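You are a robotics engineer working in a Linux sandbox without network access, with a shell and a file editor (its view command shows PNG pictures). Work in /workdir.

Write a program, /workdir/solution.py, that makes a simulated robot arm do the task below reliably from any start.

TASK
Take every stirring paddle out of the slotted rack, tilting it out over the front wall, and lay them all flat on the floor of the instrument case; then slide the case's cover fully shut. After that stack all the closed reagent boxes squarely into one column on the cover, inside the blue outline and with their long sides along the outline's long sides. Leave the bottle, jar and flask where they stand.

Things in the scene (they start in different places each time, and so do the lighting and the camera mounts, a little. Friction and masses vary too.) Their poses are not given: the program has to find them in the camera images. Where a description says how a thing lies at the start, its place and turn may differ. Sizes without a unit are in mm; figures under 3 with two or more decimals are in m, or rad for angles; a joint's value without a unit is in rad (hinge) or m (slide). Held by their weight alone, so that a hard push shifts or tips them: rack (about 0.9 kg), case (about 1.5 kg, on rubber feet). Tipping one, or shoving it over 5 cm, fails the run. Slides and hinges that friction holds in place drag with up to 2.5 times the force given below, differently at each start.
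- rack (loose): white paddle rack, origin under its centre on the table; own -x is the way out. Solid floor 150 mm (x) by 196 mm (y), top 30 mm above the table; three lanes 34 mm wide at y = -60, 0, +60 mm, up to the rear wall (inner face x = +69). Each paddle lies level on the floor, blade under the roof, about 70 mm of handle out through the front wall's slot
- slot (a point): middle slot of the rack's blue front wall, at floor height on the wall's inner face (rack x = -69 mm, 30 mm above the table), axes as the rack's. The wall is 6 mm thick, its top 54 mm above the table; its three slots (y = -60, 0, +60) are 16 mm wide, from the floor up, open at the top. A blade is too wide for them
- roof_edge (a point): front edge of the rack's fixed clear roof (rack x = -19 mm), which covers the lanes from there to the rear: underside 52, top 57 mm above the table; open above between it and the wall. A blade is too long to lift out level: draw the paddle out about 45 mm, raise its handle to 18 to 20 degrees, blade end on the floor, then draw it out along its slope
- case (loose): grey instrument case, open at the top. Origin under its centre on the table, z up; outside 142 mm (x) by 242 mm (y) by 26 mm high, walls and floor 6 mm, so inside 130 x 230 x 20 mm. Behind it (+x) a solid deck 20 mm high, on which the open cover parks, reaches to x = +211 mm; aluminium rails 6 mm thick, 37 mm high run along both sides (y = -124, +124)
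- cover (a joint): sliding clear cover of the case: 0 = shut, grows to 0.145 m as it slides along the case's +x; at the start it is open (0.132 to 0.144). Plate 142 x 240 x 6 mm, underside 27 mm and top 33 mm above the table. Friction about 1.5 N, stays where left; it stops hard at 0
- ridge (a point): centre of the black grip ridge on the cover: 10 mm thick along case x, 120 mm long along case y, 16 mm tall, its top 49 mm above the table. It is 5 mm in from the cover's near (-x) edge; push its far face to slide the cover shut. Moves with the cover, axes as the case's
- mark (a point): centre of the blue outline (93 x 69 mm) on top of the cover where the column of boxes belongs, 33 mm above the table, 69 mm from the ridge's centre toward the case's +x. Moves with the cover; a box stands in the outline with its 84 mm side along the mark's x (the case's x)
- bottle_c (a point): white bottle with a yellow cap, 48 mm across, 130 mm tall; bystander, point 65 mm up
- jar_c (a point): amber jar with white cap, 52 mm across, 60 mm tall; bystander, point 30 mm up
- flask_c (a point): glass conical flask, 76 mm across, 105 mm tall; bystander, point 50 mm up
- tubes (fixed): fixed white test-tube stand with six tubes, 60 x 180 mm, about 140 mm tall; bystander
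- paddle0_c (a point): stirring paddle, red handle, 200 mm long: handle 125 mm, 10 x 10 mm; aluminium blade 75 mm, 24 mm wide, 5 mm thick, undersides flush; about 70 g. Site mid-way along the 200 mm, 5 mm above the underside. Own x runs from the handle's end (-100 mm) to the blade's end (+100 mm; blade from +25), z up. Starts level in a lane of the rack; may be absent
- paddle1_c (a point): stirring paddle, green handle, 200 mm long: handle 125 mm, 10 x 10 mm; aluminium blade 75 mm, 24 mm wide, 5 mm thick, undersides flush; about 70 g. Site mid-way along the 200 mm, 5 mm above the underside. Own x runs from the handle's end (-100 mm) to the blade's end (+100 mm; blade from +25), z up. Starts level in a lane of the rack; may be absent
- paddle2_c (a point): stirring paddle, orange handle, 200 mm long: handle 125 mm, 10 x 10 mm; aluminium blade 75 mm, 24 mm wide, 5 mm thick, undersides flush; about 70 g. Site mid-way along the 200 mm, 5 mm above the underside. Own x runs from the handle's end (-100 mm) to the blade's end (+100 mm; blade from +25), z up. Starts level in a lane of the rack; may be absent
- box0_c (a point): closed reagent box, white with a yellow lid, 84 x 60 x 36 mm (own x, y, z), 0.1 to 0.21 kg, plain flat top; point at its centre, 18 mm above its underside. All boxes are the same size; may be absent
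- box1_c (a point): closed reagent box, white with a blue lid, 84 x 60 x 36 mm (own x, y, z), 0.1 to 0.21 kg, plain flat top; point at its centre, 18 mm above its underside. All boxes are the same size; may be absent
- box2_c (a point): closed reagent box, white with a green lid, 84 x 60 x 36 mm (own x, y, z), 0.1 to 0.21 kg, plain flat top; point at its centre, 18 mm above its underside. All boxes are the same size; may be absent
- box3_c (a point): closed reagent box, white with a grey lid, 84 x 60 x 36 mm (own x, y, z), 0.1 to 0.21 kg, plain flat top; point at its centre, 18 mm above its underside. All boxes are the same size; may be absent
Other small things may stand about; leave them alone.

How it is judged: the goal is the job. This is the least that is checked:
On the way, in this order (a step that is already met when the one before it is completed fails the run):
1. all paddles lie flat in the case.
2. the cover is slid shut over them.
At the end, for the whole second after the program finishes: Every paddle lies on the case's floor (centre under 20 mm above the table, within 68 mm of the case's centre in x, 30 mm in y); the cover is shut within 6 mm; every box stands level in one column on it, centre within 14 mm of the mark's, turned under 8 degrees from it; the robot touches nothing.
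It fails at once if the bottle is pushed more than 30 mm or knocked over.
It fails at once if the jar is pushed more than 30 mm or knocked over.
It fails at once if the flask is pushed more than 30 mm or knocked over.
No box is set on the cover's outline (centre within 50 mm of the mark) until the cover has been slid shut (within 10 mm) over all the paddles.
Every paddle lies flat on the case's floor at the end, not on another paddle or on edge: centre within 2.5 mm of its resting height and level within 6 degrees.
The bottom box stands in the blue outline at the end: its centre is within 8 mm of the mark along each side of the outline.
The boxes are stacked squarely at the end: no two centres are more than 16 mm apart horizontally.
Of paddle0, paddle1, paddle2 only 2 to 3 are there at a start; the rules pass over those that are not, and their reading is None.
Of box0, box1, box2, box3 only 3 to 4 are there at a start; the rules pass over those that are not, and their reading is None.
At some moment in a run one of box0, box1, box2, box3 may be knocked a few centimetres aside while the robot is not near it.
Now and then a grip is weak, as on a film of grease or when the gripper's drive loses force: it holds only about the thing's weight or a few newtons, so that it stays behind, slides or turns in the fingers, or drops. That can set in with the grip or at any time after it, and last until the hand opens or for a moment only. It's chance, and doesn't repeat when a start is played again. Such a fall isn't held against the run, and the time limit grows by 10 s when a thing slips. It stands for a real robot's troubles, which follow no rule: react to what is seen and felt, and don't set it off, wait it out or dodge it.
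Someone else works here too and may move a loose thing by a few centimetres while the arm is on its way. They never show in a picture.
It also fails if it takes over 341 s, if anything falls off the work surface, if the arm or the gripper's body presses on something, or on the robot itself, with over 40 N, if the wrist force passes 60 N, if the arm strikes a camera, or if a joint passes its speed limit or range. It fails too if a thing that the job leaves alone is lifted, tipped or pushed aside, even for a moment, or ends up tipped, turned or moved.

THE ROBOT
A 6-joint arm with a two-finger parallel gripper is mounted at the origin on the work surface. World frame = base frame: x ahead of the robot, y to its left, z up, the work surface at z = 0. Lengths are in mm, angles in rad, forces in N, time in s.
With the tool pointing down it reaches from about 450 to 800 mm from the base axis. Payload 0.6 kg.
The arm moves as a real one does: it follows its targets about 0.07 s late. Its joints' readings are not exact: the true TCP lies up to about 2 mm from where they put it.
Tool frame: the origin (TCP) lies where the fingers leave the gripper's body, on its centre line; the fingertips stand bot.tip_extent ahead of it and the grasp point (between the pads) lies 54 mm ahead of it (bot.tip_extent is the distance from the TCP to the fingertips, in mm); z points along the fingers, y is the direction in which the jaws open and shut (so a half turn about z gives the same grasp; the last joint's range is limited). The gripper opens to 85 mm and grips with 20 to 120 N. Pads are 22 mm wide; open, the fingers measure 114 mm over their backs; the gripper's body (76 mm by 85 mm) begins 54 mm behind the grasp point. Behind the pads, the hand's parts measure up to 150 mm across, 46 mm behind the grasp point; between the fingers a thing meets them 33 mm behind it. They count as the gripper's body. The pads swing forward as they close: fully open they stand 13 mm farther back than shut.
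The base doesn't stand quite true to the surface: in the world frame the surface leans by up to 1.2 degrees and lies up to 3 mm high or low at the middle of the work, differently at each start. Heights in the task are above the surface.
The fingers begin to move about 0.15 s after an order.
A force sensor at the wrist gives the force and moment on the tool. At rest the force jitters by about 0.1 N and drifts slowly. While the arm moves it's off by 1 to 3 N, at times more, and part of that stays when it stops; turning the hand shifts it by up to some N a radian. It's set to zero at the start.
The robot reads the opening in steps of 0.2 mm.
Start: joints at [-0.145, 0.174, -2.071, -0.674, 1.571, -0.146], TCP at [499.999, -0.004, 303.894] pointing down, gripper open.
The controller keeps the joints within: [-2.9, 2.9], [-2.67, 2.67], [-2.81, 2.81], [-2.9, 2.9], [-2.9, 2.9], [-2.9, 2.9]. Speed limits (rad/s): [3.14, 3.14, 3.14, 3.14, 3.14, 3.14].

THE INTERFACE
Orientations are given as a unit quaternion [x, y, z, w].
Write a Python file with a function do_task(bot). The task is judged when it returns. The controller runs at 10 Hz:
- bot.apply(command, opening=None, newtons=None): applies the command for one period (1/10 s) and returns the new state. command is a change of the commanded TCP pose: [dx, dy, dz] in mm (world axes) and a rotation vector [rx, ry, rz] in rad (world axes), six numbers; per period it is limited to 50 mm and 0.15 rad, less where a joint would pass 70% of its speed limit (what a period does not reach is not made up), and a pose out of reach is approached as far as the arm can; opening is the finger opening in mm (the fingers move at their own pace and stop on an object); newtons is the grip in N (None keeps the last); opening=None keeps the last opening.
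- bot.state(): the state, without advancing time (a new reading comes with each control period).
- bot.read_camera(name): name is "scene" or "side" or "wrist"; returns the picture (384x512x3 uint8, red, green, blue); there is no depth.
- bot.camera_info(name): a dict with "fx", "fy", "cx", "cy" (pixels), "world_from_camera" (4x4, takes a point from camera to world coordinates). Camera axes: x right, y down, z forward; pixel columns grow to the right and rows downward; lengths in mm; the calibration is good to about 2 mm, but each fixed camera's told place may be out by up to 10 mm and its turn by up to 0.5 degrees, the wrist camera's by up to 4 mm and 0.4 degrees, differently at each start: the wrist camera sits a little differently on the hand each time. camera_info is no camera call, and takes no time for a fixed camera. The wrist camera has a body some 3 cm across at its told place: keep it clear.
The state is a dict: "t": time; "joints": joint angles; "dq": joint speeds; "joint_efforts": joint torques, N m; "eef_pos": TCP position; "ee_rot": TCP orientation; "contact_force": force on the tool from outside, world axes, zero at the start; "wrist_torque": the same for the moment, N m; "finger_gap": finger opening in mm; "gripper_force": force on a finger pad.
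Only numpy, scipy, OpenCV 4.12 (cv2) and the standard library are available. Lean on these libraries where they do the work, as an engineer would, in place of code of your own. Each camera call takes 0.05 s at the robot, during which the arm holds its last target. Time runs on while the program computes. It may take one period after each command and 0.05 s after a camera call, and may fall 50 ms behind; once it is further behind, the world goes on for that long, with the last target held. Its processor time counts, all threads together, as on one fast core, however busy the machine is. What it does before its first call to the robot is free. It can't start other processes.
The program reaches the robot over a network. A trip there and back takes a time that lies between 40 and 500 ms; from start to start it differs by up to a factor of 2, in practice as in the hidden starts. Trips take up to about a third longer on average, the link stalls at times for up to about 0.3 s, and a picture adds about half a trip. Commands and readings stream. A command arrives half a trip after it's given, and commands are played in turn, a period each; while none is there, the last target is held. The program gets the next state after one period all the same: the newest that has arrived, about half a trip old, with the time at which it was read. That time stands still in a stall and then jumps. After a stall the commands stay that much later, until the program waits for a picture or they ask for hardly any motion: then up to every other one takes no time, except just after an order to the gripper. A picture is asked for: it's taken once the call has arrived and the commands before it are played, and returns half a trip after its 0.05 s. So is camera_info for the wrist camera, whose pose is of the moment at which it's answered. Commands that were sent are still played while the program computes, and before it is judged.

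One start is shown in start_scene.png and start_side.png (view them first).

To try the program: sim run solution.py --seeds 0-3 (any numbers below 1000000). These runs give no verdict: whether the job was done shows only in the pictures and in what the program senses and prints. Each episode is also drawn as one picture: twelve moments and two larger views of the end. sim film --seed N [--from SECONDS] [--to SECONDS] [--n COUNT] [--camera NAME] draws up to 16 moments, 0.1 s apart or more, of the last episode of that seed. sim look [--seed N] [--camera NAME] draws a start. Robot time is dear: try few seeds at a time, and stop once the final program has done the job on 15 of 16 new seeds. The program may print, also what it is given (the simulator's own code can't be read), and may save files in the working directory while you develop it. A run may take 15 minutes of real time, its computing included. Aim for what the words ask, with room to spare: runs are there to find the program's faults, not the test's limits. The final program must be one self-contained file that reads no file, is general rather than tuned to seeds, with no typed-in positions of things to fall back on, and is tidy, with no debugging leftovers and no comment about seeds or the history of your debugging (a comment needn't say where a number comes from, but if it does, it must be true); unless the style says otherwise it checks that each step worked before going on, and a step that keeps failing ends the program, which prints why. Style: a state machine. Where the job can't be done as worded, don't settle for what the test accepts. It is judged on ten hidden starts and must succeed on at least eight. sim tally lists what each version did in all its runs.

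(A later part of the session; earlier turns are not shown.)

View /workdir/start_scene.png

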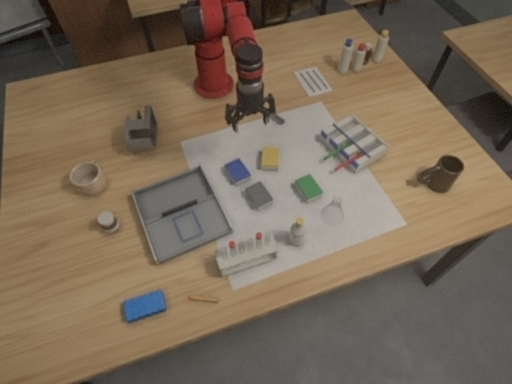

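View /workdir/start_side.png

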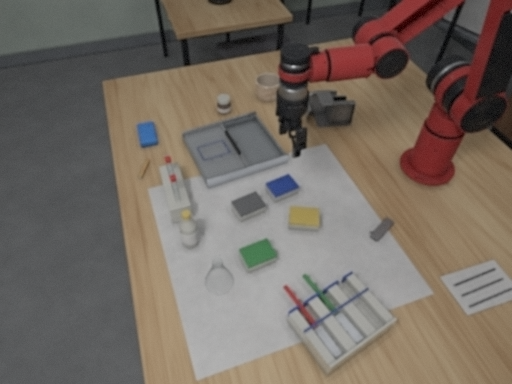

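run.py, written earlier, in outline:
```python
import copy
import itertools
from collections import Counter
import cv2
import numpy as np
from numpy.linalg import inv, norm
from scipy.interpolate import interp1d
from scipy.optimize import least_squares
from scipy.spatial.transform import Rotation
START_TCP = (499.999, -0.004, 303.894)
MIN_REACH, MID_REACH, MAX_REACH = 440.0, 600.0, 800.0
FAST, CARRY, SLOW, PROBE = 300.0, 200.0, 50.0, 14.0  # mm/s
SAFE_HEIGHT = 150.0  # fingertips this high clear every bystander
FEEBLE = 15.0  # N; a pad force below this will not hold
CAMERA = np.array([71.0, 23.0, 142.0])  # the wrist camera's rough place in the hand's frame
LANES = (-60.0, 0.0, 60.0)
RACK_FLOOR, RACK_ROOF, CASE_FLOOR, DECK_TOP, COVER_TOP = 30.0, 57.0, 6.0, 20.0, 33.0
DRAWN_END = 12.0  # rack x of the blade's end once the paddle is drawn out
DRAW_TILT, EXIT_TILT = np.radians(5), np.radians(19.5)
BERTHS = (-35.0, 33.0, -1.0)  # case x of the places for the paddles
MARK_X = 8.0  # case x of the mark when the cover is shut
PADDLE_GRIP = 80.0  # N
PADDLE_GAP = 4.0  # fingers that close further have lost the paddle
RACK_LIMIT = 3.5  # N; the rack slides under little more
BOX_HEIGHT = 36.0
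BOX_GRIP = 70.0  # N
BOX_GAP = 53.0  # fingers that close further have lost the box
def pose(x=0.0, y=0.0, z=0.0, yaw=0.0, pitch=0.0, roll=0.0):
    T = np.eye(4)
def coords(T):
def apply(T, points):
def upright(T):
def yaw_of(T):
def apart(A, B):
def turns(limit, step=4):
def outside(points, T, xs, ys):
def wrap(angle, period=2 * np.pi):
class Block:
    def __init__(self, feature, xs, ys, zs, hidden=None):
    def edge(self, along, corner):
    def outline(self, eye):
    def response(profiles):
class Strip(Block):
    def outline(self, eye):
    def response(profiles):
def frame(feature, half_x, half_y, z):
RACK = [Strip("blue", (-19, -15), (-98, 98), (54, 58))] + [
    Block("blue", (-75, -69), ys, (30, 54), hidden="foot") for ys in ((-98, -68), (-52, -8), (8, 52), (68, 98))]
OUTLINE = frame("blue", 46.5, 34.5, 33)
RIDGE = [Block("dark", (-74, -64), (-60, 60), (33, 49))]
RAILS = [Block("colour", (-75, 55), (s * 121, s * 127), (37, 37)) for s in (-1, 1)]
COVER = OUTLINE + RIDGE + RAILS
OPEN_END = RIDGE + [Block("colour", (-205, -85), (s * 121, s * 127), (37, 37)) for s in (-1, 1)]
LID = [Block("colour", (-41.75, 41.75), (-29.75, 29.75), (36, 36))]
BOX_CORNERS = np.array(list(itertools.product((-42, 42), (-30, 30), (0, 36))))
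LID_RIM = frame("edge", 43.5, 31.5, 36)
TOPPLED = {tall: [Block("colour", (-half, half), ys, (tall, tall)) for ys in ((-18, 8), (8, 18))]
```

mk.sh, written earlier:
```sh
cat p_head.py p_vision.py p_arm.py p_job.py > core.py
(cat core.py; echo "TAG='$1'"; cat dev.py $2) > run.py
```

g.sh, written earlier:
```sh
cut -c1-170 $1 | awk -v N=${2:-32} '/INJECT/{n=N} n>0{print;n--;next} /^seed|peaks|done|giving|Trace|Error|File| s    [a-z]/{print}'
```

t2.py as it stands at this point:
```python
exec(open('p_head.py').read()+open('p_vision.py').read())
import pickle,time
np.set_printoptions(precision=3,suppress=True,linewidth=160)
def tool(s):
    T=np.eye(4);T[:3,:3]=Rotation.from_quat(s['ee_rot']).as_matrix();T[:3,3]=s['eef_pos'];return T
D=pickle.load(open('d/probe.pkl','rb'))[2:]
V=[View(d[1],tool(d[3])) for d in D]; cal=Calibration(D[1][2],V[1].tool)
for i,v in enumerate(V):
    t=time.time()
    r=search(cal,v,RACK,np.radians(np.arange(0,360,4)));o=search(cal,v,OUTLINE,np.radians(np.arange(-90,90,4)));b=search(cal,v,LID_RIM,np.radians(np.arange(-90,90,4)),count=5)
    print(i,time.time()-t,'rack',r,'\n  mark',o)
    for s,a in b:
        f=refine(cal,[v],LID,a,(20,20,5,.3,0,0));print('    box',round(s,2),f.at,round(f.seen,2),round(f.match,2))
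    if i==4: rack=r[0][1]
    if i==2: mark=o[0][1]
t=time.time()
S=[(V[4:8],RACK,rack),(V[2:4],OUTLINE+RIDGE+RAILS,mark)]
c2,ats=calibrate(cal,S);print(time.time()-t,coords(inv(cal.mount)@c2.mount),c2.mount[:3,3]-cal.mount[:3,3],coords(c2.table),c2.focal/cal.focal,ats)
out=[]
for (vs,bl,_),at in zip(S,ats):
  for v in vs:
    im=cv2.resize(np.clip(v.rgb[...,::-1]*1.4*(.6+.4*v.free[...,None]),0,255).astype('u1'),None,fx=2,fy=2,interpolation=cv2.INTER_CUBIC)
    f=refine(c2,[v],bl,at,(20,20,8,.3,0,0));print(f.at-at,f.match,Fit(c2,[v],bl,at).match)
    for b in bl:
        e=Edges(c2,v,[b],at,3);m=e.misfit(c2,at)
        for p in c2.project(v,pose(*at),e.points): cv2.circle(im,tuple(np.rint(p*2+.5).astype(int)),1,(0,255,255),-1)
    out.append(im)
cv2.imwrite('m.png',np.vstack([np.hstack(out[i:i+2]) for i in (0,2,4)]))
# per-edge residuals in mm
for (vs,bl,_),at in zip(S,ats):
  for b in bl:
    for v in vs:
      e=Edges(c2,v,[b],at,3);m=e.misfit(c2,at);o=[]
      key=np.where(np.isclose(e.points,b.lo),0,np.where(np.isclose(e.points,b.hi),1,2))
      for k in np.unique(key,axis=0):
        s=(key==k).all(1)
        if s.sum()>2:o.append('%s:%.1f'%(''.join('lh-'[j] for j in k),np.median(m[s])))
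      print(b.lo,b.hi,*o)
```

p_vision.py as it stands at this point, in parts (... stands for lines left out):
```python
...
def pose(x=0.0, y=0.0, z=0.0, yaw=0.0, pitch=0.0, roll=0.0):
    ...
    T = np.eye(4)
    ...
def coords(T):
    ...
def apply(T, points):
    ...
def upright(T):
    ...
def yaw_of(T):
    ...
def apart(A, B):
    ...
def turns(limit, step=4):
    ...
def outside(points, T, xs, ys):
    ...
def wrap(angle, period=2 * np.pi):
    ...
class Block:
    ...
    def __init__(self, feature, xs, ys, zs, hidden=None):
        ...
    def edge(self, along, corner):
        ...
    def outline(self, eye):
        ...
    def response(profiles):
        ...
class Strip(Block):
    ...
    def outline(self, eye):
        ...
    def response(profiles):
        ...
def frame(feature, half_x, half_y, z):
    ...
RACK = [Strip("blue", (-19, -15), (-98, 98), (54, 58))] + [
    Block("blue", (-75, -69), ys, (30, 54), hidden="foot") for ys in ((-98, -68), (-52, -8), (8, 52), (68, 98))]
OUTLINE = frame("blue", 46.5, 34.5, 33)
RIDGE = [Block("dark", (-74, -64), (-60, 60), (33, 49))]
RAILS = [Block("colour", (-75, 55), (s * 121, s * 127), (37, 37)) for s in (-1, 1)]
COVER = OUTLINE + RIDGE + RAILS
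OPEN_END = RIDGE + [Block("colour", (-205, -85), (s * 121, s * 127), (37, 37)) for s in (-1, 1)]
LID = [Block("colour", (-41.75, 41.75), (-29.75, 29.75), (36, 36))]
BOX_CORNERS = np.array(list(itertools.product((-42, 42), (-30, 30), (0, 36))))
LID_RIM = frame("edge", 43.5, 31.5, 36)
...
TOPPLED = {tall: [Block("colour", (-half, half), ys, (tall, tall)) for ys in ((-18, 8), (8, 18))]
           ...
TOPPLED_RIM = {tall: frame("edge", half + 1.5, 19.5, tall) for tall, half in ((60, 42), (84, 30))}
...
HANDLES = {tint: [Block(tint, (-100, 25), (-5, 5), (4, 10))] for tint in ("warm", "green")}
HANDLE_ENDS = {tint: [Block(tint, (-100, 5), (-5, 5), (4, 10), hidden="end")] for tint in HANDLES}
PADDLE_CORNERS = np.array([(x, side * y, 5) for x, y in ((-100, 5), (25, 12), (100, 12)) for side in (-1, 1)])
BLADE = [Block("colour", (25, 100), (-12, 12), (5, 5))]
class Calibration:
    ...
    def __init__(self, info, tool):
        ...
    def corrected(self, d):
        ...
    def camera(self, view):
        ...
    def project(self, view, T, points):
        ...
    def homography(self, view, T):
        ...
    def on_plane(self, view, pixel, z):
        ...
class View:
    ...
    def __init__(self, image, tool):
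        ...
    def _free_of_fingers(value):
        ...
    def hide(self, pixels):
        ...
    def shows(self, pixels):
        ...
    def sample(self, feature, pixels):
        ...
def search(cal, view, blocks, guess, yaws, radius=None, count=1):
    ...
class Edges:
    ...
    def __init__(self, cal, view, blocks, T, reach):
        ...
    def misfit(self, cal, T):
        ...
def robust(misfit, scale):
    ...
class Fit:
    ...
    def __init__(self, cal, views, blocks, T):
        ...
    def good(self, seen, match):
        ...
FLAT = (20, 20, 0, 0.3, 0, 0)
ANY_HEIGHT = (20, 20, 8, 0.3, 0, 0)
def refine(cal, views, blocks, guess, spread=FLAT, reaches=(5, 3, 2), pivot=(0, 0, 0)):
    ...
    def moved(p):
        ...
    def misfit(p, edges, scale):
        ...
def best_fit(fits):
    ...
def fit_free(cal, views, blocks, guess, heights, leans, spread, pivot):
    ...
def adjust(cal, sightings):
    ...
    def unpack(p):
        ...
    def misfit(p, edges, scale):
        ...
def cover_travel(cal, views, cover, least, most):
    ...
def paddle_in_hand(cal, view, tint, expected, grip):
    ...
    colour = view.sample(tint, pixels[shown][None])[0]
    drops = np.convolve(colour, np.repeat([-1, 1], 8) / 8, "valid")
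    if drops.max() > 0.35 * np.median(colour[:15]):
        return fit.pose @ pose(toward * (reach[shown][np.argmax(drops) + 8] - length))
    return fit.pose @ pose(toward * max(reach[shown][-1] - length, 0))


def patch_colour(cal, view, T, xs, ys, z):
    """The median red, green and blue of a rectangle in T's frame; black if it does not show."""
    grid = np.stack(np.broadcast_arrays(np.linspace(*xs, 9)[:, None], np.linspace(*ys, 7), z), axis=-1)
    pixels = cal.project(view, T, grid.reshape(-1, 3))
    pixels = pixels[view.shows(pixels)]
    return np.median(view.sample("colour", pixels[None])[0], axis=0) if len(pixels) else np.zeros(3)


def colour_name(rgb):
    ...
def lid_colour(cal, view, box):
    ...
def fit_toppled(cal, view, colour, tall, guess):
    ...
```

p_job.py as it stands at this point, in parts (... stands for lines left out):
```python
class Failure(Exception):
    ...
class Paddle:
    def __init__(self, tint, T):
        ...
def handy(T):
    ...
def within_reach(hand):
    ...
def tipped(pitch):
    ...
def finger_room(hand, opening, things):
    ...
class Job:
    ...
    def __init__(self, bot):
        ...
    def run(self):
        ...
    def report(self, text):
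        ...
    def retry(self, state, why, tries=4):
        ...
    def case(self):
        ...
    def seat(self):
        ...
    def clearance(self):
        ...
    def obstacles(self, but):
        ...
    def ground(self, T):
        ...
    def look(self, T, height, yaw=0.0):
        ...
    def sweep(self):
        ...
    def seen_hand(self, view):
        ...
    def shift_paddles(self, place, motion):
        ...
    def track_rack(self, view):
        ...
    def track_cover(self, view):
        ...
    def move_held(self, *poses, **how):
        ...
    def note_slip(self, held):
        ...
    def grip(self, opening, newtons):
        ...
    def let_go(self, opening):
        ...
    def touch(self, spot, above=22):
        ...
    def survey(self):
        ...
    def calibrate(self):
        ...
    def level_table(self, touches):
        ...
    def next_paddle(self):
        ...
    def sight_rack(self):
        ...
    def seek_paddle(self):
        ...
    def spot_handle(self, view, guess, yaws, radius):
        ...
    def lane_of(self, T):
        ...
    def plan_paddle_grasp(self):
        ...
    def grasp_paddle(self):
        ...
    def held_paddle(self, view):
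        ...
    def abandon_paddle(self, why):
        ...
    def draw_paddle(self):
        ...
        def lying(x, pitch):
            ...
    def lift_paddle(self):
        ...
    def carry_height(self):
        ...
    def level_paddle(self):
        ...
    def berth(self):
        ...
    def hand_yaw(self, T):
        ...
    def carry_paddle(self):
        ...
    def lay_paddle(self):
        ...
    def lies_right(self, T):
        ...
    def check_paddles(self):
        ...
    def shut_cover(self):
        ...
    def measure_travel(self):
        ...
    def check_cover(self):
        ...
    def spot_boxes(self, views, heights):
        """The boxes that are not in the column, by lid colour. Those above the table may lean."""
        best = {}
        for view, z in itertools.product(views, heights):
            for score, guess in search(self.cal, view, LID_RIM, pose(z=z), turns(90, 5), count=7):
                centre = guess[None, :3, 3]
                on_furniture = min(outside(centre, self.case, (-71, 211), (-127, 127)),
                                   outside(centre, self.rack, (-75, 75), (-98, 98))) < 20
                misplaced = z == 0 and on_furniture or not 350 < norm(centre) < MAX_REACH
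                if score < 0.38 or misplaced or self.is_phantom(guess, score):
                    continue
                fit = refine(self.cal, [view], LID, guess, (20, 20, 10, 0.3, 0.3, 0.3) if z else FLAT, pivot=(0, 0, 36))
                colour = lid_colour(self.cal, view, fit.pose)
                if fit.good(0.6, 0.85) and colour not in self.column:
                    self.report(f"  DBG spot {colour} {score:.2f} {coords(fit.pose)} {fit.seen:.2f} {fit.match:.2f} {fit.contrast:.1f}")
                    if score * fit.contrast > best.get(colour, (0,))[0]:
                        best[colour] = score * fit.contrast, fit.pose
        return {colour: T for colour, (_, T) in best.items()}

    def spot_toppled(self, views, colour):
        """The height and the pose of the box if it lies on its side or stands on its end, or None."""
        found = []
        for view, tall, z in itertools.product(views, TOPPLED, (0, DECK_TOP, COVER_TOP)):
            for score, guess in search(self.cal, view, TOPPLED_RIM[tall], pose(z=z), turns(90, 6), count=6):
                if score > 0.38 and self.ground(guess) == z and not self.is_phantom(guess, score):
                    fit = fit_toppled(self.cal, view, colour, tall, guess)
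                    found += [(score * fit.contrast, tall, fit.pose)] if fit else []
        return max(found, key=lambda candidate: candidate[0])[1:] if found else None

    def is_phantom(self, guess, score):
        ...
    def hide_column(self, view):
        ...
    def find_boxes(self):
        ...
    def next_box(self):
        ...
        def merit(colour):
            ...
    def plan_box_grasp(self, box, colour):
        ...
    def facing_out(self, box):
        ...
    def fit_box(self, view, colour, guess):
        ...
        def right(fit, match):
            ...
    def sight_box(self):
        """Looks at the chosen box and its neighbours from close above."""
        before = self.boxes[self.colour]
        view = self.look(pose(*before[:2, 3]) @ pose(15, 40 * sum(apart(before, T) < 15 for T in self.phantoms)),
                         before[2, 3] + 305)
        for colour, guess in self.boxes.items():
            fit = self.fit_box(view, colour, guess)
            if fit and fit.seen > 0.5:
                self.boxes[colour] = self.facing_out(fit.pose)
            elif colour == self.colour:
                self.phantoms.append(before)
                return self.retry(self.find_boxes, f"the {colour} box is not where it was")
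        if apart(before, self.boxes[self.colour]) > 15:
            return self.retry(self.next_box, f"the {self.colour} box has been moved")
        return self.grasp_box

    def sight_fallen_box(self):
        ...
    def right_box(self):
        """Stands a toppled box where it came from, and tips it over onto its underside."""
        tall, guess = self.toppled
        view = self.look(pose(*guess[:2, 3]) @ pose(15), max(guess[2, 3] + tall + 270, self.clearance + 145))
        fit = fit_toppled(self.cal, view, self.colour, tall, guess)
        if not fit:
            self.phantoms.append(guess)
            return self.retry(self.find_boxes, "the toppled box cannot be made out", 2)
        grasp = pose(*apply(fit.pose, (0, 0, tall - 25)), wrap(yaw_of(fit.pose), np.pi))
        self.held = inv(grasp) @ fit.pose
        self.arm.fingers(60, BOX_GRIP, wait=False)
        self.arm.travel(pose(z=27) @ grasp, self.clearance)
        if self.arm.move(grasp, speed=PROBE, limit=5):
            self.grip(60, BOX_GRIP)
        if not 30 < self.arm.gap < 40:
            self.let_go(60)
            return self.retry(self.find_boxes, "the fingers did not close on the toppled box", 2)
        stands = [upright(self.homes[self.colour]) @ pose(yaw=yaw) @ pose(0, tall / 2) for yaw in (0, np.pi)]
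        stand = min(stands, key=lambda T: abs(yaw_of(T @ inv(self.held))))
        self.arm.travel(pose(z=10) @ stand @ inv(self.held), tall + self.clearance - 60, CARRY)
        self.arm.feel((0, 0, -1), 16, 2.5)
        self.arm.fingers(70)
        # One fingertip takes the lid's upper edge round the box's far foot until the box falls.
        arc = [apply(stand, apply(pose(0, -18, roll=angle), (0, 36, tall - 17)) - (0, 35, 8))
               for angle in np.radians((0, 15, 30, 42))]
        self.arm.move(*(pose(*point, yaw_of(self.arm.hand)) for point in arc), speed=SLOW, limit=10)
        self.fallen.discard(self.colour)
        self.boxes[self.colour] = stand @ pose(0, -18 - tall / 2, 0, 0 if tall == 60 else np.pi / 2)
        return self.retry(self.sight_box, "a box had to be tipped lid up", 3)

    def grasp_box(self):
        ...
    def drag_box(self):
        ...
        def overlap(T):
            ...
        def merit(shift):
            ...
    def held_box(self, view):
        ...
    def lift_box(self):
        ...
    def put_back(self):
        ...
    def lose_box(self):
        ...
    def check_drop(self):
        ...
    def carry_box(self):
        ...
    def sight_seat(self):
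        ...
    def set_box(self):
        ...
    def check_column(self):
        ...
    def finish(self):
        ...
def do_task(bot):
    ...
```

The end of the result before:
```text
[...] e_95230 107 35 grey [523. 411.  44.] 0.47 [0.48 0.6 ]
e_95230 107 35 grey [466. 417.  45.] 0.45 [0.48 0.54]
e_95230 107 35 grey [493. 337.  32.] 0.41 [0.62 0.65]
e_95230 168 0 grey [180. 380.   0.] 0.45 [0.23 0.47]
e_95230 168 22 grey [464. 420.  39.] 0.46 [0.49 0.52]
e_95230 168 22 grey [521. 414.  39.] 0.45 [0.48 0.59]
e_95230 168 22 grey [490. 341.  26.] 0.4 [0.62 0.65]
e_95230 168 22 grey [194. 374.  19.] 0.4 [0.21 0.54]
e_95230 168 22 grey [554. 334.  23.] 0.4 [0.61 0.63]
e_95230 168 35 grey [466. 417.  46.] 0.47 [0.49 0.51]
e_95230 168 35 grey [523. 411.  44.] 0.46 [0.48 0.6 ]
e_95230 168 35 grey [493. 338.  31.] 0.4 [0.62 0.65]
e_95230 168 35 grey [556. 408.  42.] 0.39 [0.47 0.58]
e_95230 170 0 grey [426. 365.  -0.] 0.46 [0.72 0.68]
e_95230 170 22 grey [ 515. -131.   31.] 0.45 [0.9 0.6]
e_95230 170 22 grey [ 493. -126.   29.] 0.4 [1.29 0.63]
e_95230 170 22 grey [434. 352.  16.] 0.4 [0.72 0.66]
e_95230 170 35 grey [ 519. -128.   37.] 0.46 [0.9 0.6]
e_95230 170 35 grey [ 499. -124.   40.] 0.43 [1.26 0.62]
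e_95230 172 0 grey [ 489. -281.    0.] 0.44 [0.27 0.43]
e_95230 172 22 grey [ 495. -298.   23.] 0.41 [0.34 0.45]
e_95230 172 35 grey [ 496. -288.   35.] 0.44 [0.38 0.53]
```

```bash
cd /workdir; cat > t7.py <<'E'
exec(open('off.py').read())
R=[]
for f in sorted(glob.glob('d/[deg]_*.pkl')):
  D,cal=load(f[2:-4])
  last={}
  for p in D['pics'][::-1]:
    for c,T in p[2]['boxes'].items():
        if T[2,3]<1 and c not in last: last[c]=(T,p[1]['t'])
  for p in D['pics']:
    if p[1]['t']<90: continue
    v=View(p[0],tool(p[1]))
    for c,(T,t) in last.items():
        if p[1]['t']>t-4: continue
        ft=Fit(cal,[v],LID,T)
        if ft.good(.5,.7):
            rgb=patch_colour(cal,v,T,(-34,34),(-22,22),36); r,g,b=rgb
            grid = np.stack(np.broadcast_arrays(np.linspace(-34,34,18)[:, None], np.linspace(-22,22,12), 36), axis=-1)
            px=cal.project(v,T,grid.reshape(-1,3));e=(v.sample('edge',px[None])[0][v.shows(px)]>3).mean()
            R.append((c,f,p[1]['t'],rgb,(min(r,g)-b)/rgb.mean(),(b-max(r,g))/rgb.mean(),(g-max(r,b))/rgb.mean(),colour_name(rgb),e,p[1]['eef_pos'][2]))
for c,k in (('yellow',4),('blue',5),('green',6)):
    for r in sorted([r for r in R if r[0]==c],key=lambda r:r[k])[:4]: print(r[:4],round(r[k],2),r[7])
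    print(' grey max',max(r[k] for r in R if r[0]=='grey'))
for r in sorted(R,key=lambda r:-r[8])[:6]: print(r[:3],r[8:])
print(len(R))
E
python3 t7.py
```

```text
('yellow', 'd/e_28432.pkl', 100.7917, array([193.23, 177.46, 150.38], dtype=float32)) 0.16 grey
('yellow', 'd/e_28432.pkl', 128.3667, array([132.93, 115.81,  81.48], dtype=float32)) 0.31 yellow
('yellow', 'd/d_18037.pkl', 149.1083, array([165.43, 147.68, 103.54], dtype=float32)) 0.32 yellow
('yellow', 'd/e_28432.pkl', 102.5333, array([143.23, 124.55,  86.3 ], dtype=float32)) 0.32 yellow
 grey max 0.0536685
('blue', 'd/d_18037.pkl', 162.5167, array([138.77, 141.05, 162.58], dtype=float32)) 0.15 blue
('blue', 'd/d_18037.pkl', 124.0083, array([128.52, 133.53, 162.37], dtype=float32)) 0.2 blue
('blue', 'd/e_28432.pkl', 100.7917, array([ 88.21,  94.94, 125.25], dtype=float32)) 0.29 blue
('blue', 'd/e_52140.pkl', 107.7917, array([ 68.79,  76.78, 109.44], dtype=float32)) 0.38 blue
 grey max 0.011788486
('green', 'd/e_28432.pkl', 100.7917, array([141.9 , 159.88, 139.59], dtype=float32)) 0.12 green
('green', 'd/e_52140.pkl', 107.7917, array([ 88.2 , 115.12,  90.86], dtype=float32)) 0.25 green
('green', 'd/d_18037.pkl', 124.0083, array([ 89.91, 125.51,  93.65], dtype=float32)) 0.31 green
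('green', 'd/e_28432.pkl', 107.4083, array([ 83.5 , 116.27,  86.28], dtype=float32)) 0.31 green
 grey max 0.0064270315
('grey', 'd/e_95230.pkl', 106.675) (np.float64(0.40930232558139534), np.float64(487.69398376897277))
('blue', 'd/d_18037.pkl', 124.0083) (np.float64(0.24537037037037038), np.float64(488.35282110424396))
('grey', 'd/d_18037.pkl', 124.0083) (np.float64(0.2222222222222222), np.float64(488.35282110424396))
('blue', 'd/d_18037.pkl', 165.8083) (np.float64(0.18055555555555555), np.float64(122.32131695139701))
('green', 'd/g_27100.pkl', 97.8417) (np.float64(0.17985611510791366), np.float64(195.9005065071081))
('yellow', 'd/e_28432.pkl', 166.8583) (np.float64(0.1712962962962963), np.float64(122.83171115070743))
188
```

```bash
cd /workdir; python3 - <<'E'
v=open('p_vision.py').read()
i=v.index('def patch_colour')
v=v[:i]+'''def patch(cal, view, feature, T, xs, ys, z):
    """A feature's values over what shows of a rectangle in T's frame, or None if nothing does."""
    grid = np.stack(np.broadcast_arrays(np.linspace(*xs, 18)[:, None], np.linspace(*ys, 12), z), axis=-1)
    pixels = cal.project(view, T, grid.reshape(-1, 3))
    pixels = pixels[view.shows(pixels)]
    return view.sample(feature, pixels[None])[0] if len(pixels) else None


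def colour_name(samples):
    """Which of the lids' colours the samples have."""
    r, g, b = np.median(samples, axis=0) / np.median(samples.mean(axis=1))
    tints = {"yellow": min(r, g) - b - 0.035, "blue": b - max(r, g), "green": g - max(r, b), "grey": 0.07}
    return max(tints, key=tints.get)


def lid_colour(cal, view, box):
    """The name of the lid's colour, or None if what shows there is not a plain face."""
    edges, colours = (patch(cal, view, feature, box, (-34, 34), (-22, 22), 36) for feature in ("edge", "colour"))
    return None if edges is None or np.mean(edges > 3) > 0.33 else colour_name(colours)


def fit_toppled(cal, view, colour, tall, guess, match):
    """The fit of a toppled box, either way round, whose lid's rim has the colour; or None."""
    for way in (guess, guess @ pose(yaw=np.pi)):
        fit = refine(cal, [view], TOPPLED[tall], way)
        if fit.good(0.8, match):
            rim, body = (patch(cal, view, "colour", fit.pose, (-25, 25), ys, tall) for ys in ((11, 15), (-14, 4)))
            if colour_name(rim) == colour and np.median(rim.min(axis=1)) < 0.75 * np.median(body.min(axis=1)):
                return fit
    return None
'''
open('p_vision.py','w').write(v)
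j=open('p_job.py').read()
def rep(a,b,n=1):
    global j
    assert j.count(a)==n,(a,j.count(a))
    j=j.replace(a,b)
rep("fit_toppled(self.cal, view, colour, tall, guess)","fit_toppled(self.cal, view, colour, tall, guess, 0.7)")
rep("fit_toppled(self.cal, view, self.colour, tall, guess)","fit_toppled(self.cal, view, self.colour, tall, guess, 0.45)")
rep("if fit.good(0.6, 0.85) and colour not in self.column:","if fit.good(0.6, 0.85) and colour and colour not in self.column:")
rep('''        return {colour: T for colour, (_, T) in best.items()}
''','''        boxes = {colour: T for colour, (_, T) in best.items()}
        # Glare can make any lid look grey in one of the views.
        if "grey" in boxes and sum(apart(T, boxes["grey"]) < 20 for T in boxes.values()) > 1:
            del boxes["grey"]
        return boxes
''')
rep('''        for colour, guess in self.boxes.items():
            fit = self.fit_box(view, colour, guess)
''','''        if self.colour == "grey":
            colour = lid_colour(self.cal, view, before)
            if colour not in (None, *self.boxes, *self.column):
                self.boxes[colour], self.colour = self.boxes.pop("grey"), colour
        for colour, guess in self.boxes.items():
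            fit = self.fit_box(view, colour, guess)
''')
rep("""        if self.colour == "grey":
            colour = lid""","""        if self.colour == "grey":  # from afar that may have been glare on another colour
            colour = lid""")
open('p_job.py','w').write(j)
E
sh mk.sh g "fa.py inj.py"
cat > t8.py <<'E'
exec(open('off.py').read())
# lid_colour on all close views of boxes that are known to be there
n=0
for f in sorted(glob.glob('d/[de]_*.pkl')):
  D,cal=load(f[2:-4])
  for p in D['pics']:
    if p[1]['t']<90: continue
    v=View(p[0],tool(p[1]));j=p[2]
    items=list(j['boxes'].items())+([(j['column'][-1],j['cover']@pose(z=33+36*(len(j['column'])-1)))] if j['column'] else [])
    for c,T in items:
        if p[1]['finger_gap']<62 and c in j['column']:
            hand=inv(cal.table)@v.tool@inv(pose(z=67,roll=np.pi)); v.hide(cal.project(v,hand@j['held'],BOX_CORNERS))
        ft=refine(cal,[v],LID,T)
        if ft.good(.15,.7):
            n+=1
            if lid_colour(cal,v,ft.pose)!=c: print(f,p[1]['t'],c,c in j['column'],lid_colour(cal,v,ft.pose),round(ft.seen,2),p[1]['finger_gap'])
print(n)
E
python3 t8.py
```

```text
d/d_18037.pkl 157.05 grey True None 0.37 58.548
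d/e_27100.pkl 112.9833 grey False None 0.19 78.064
d/e_27100.pkl 138.35 green True None 0.38 58.548
d/e_92929.pkl 151.35 yellow False None 0.22 84.952
d/e_95230.pkl 168.4167 grey False None 0.88 84.952
d/e_95230.pkl 170.2167 grey False None 0.41 84.952
150
```

```bash
cd /workdir; python3 - <<'E'
v=open('p_vision.py').read()
a=v.index('def lid_colour');b=v.index('def fit_toppled')
v=v[:a]+'''def lid_colour(cal, view, box):
    """The name of the lid's colour, or None if the lid does not show."""
    samples = patch(cal, view, "colour", box, (-34, 34), (-22, 22), 36)
    return None if samples is None else colour_name(samples)


def is_plain(cal, view, box):
    """Whether a plain face shows where the lid would be, and not a pattern of the lid's size."""
    edges = patch(cal, view, "edge", box, (-34, 34), (-22, 22), 36)
    return edges is not None and np.mean(edges > 3) < 0.33


'''+v[b:]
open('p_vision.py','w').write(v)
j=open('p_job.py').read()
def rep(a,b,n=1):
    global j
    assert j.count(a)==n,(a,j.count(a))
    j=j.replace(a,b)
rep("if fit.good(0.6, 0.85) and colour and colour not in self.column:","if fit.good(0.6, 0.85) and is_plain(self.cal, view, fit.pose) and colour not in self.column:")
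open('p_job.py','w').write(j)
E
sh mk.sh g "fa.py inj.py"; python3 -c "import run" && sim run run.py --seeds 6,8 > g1.txt; sh g.sh g1.txt 45 | grep -v "DBG spot"
```

```text
seed 6: ran (266.61 s, 16.12 s of it while the program computed)
  peaks (forces smoothed over 0.04 s; joint_speed as a share of its limit): {'wrist_N': 26.4, 'joint_speed': 0.48}; upsets: ['box0 knocked at 21.8 s']
       INJECT at 48.9
      51.6 s    the paddle has dropped
      51.6 s  seek_paddle
      57.4 s    DBG cover [ 0.51 -0.43  0.  ] 0.58 0.96 15.9
      57.4 s    DBG seek [ 555.3  -130.25   42.95   -1.52   -0.25    0.  ] 1.00 1.00 [2, 16]
      57.4 s  grasp_paddle
      60.7 s    DBG hover [-0.   -0.65  0.   -0.    0.   -0.  ] 0.69 1.00 open 30 x -34
      64.0 s  lift_paddle
      65.9 s  level_paddle
      67.4 s    DBG held [ 1.   -0.56  0.01 -0.   -0.01 -0.  ] f=79 gap=7.2
      67.4 s  carry_paddle
      69.6 s    DBG held [ 1.5  -0.19  0.06  0.   -0.02  0.  ] f=79 gap=7.2
      69.6 s    DBG cover [0.52 0.53 0.  ] 0.55 0.89 14.4
      69.6 s  lay_paddle
      73.5 s    DBG laid at 1.4
      74.5 s  check_paddles
      76.5 s    DBG cover [-0.54  0.02 -0.  ] 0.62 0.80 10.5
      76.5 s    DBG lies [-34.64  -0.28   6.     1.57   0.     0.  ] 1.00 1.00 blade 1.00 1.00
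      76.5 s  next_paddle
      76.5 s  sight_rack
      79.5 s    DBG rack [-0.05  0.    0.  ] 0.85 1.00 0.98 8.3
      79.5 s    DBG lane [-41.49  61.31   0.01] 0.93 0.84
      79.5 s  grasp_paddle
      81.2 s    DBG hover [-0.01 -1.39  0.   -0.01  0.    0.  ] 0.79 0.87 open 30 x -55
      84.4 s  draw_paddle
      93.6 s  level_paddle
      95.1 s    DBG held [ 0.54 -0.46  0.05 -0.    0.   -0.  ] f=79 gap=7.2
      95.1 s  carry_paddle
      98.7 s    DBG held [ 1.   -0.16  0.06 -0.   -0.03 -0.  ] f=79 gap=7.2
      98.7 s    DBG cover [ 0.61 -0.05  0.  ] 0.55 0.86 13.9
      98.7 s  lay_paddle
     103.0 s    DBG laid at 1.0
     104.1 s  check_paddles
     106.0 s    DBG cover [-0.66  0.2  -0.  ] 0.62 0.79 10.6
     106.0 s    DBG lies [-34.62  -0.28   6.     1.57   0.     0.  ] 1.00 1.00 blade 1.00 1.00
     106.0 s    DBG lies [34.49 -0.58  6.    1.58  0.    0.  ] 1.00 0.96 blade 1.00 1.00
     106.0 s  next_paddle
     106.0 s  shut_cover
     108.8 s    DBG cover [-0.41 -0.46 -0.  ] 0.88 0.85 13.3
     117.3 s    DBG stop 0.4
     118.3 s  check_cover
     121.3 s    DBG cover [-2.41  0.52 -0.  ] 0.76 0.92 14.4
     121.3 s    the cover is open 0.0 mm
       INJECT at 156.7417
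     159.6 s    the box has dropped
     159.6 s  check_drop
     159.6 s  check_column
     161.3 s    DBG cover [0.41 0.38 0.  ] 1.00 0.92 16.1
     161.3 s    DBG column (array([-14.13,  68.  ,   0.  ,  -0.  ,   0.  ,   0.  ]), 1.0, 0.84, np.float64(12.4))
     162.8 s    DBG cover [ 1.84 -0.02  0.  ] 0.88 0.89 16.0
     162.8 s    DBG column None
     164.6 s    DBG cover [ 1.39  0.8  -0.  ] 0.87 0.87 16.0
     164.6 s    DBG column None
     164.6 s    the top box is not on the column
     164.6 s  check_column
     166.2 s    DBG cover [0.29 0.44 0.  ] 0.99 0.89 15.3
     166.2 s    DBG column (array([ 0.36,  1.01,  0.  , -0.01,  0.  ,  0.  ]), 1.0, 0.79, np.float64(11.4))
     166.2 s  find_boxes
     171.7 s  right_box
     189.0 s    a box had to be tipped lid up
     189.0 s  sight_box
     190.6 s    the grey box is not where it was
     190.6 s  find_boxes
     197.2 s  right_box
     213.4 s    a box had to be tipped lid up
     213.4 s  sight_box
     215.1 s    the grey box is not where it was
     215.1 s  find_boxes
     221.7 s  right_box
     237.8 s    a box had to be tipped lid up
     237.8 s  sight_box
     239.4 s    the grey box is not where it was
     239.4 s  find_boxes
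     246.2 s  right_box
     262.4 s    a box had to be tipped lid up
     262.4 s  giving up: a box had to be tipped lid up
seed 8: ran (239.62 s, 10.09 s of it while the program computed)
  peaks (forces smoothed over 0.04 s; joint_speed as a share of its limit): {'wrist_N': 26.12, 'joint_speed': 0.5}; upsets: ['case was moved 16 mm at 14.9 s', 'box3 knock
       INJECT at 43.6833
      45.9 s    the paddle caught or slipped on its way out
      45.9 s  seek_paddle
      51.8 s    DBG rack [ 0.33 -0.32 -0.  ] 0.71 0.75 0.85 5.7
      51.8 s    DBG seek [554.97 239.77  70.05  -1.44  -0.14   0.  ] 1.00 0.99 [2, 13]
      51.8 s  grasp_paddle
      55.2 s    DBG hover [-0.   -0.18  0.   -0.    0.   -0.  ] 0.69 1.00 open 30 x -46
      58.5 s  lift_paddle
      60.9 s  level_paddle
      62.1 s    DBG held [ 0.5  -0.17 -0.02 -0.   -0.   -0.  ] f=80 gap=7.2
      62.1 s  carry_paddle
      66.1 s    DBG held [ 1.   -0.11  0.04  0.   -0.02 -0.  ] f=80 gap=7.2
      66.1 s    DBG cover [10.44 12.76  0.  ] 0.61 0.82 12.3
      66.1 s  lay_paddle
      70.3 s    DBG laid at 0.9
      71.3 s  check_paddles
      73.1 s    DBG cover [-0.53  0.36  0.  ] 0.63 0.98 14.2
      73.1 s    DBG lies [-34.78  -1.18   6.     1.56   0.     0.  ] 1.00 1.00 blade 1.00 1.00
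      73.1 s  next_paddle
      73.1 s  sight_rack
      76.5 s    DBG rack [0.08 0.57 0.  ] 0.86 1.00 0.96 7.2
      76.5 s    DBG lane [-37.98  61.02   0.02] 0.93 0.98
      76.5 s  grasp_paddle
      78.2 s    DBG hover [-0.71 -1.22  0.   -0.01  0.    0.  ] 0.93 0.98 open 30 x -58
      81.4 s  draw_paddle
      88.6 s  level_paddle
      90.3 s    DBG held [-0.5  -0.16  0.01 -0.   -0.03 -0.  ] f=79 gap=7.2
      90.3 s  carry_paddle
      94.0 s    DBG held [-0.5   0.11 -0.04  0.   -0.04  0.  ] f=79 gap=7.2
      94.0 s    DBG cover [ 0.44 -0.44 -0.  ] 0.59 0.89 14.0
      94.0 s  lay_paddle
      98.0 s    DBG laid at 1.2
      99.0 s  check_paddles
     100.6 s    DBG cover [-0.33  0.46  0.  ] 0.63 0.97 13.7
     100.6 s    DBG lies [-34.84  -0.98   6.     1.56   0.     0.  ] 1.00 1.00 blade 1.00 1.00
     100.6 s    DBG lies [34.75 -1.94  6.    1.56  0.    0.  ] 0.93 0.81 blade 1.00 1.00
     100.6 s  next_paddle
     100.6 s  shut_cover
     103.3 s    DBG cover [-0.91 -0.03  0.  ] 0.88 0.89 15.4
     111.5 s    DBG stop 0.1
     112.5 s  check_cover
     115.7 s    the cover is open 0.0 mm
     131.6 s    the grip is feeble: gripping again
     134.6 s    the box slips in the fingers
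     137.5 s    the blue box has been moved
     144.6 s    the grip is feeble: gripping again
       INJECT at 166.9833
     169.9 s    the box has dropped
     169.9 s  check_drop
     169.9 s  check_column
     171.3 s    DBG cover [ 0.41 -0.03  0.  ] 1.00 0.85 15.4
     171.3 s    DBG column None
     172.9 s    DBG cover [ 0.44 -0.26  0.  ] 0.89 0.89 16.2
     172.9 s    DBG column None
     174.7 s    DBG cover [1.06 0.68 0.  ] 0.88 0.79 14.9
     174.7 s    DBG column None
     174.7 s    the top box is not on the column
     174.7 s  check_column
     176.3 s    DBG cover [-0.03  0.22  0.  ] 1.00 0.80 14.3
     176.3 s    DBG column (array([ 0.1 , -0.41,  0.  , -0.  ,  0.  ,  0.  ]), 1.0, 0.82, np.float64(11.7))
     176.3 s  find_boxes
     182.0 s  next_box
     182.0 s  sight_fallen_box
     191.3 s    DBG fallen [ 479.95 -194.25   36.87   -0.51    0.      0.07] 1.00 0.97 17.7
     191.3 s  grasp_box
     191.3 s    DBG box green room 0.7 open 67 [ 8.  0. 10.  0.  0.  0.] at [ 479.95 -194.25   36.87   -0.51    0.      0.07]
     193.4 s    DBG hover [ 0.95  0.16  1.1  -0.01  0.   -0.  ] 0.78 0.96
     197.4 s  lift_box
     198.7 s    DBG held box [ 0.77  0.23 -1.11  0.   -0.   -0.  ] f=77
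     198.7 s  carry_box
     200.4 s    DBG held [ 0.39  0.26 -1.26  0.    0.01  0.  ] f=76 gap=58.5
     200.4 s    DBG top (array([ 0.3 ,  0.22,  0.  , -0.01,  0.  ,  0.  ]), 0.38, 1.0, np.float64(19.7))
     200.4 s  set_box
     203.8 s    DBG set 3.2
     204.9 s  check_column
     206.8 s    DBG cover [-0.01  0.31  0.  ] 1.00 0.96 17.6
     206.8 s    DBG column (array([-0.49, -0.24,  0.  ,  0.01,  0.  ,  0.  ]), 1.0, 1.0, np.float64(12.0))
     206.8 s  next_box
     219.8 s    the box's seat is not where it was
     238.1 s    the cover is open 0.0 mm
     238.1 s  done: 2 paddles in the shut case, 3 boxes stacked on it
seed 6 drawn, picture: /workdir/pics/film_32_6.png
seed 8 drawn, picture: /workdir/pics/film_32_8.png
```

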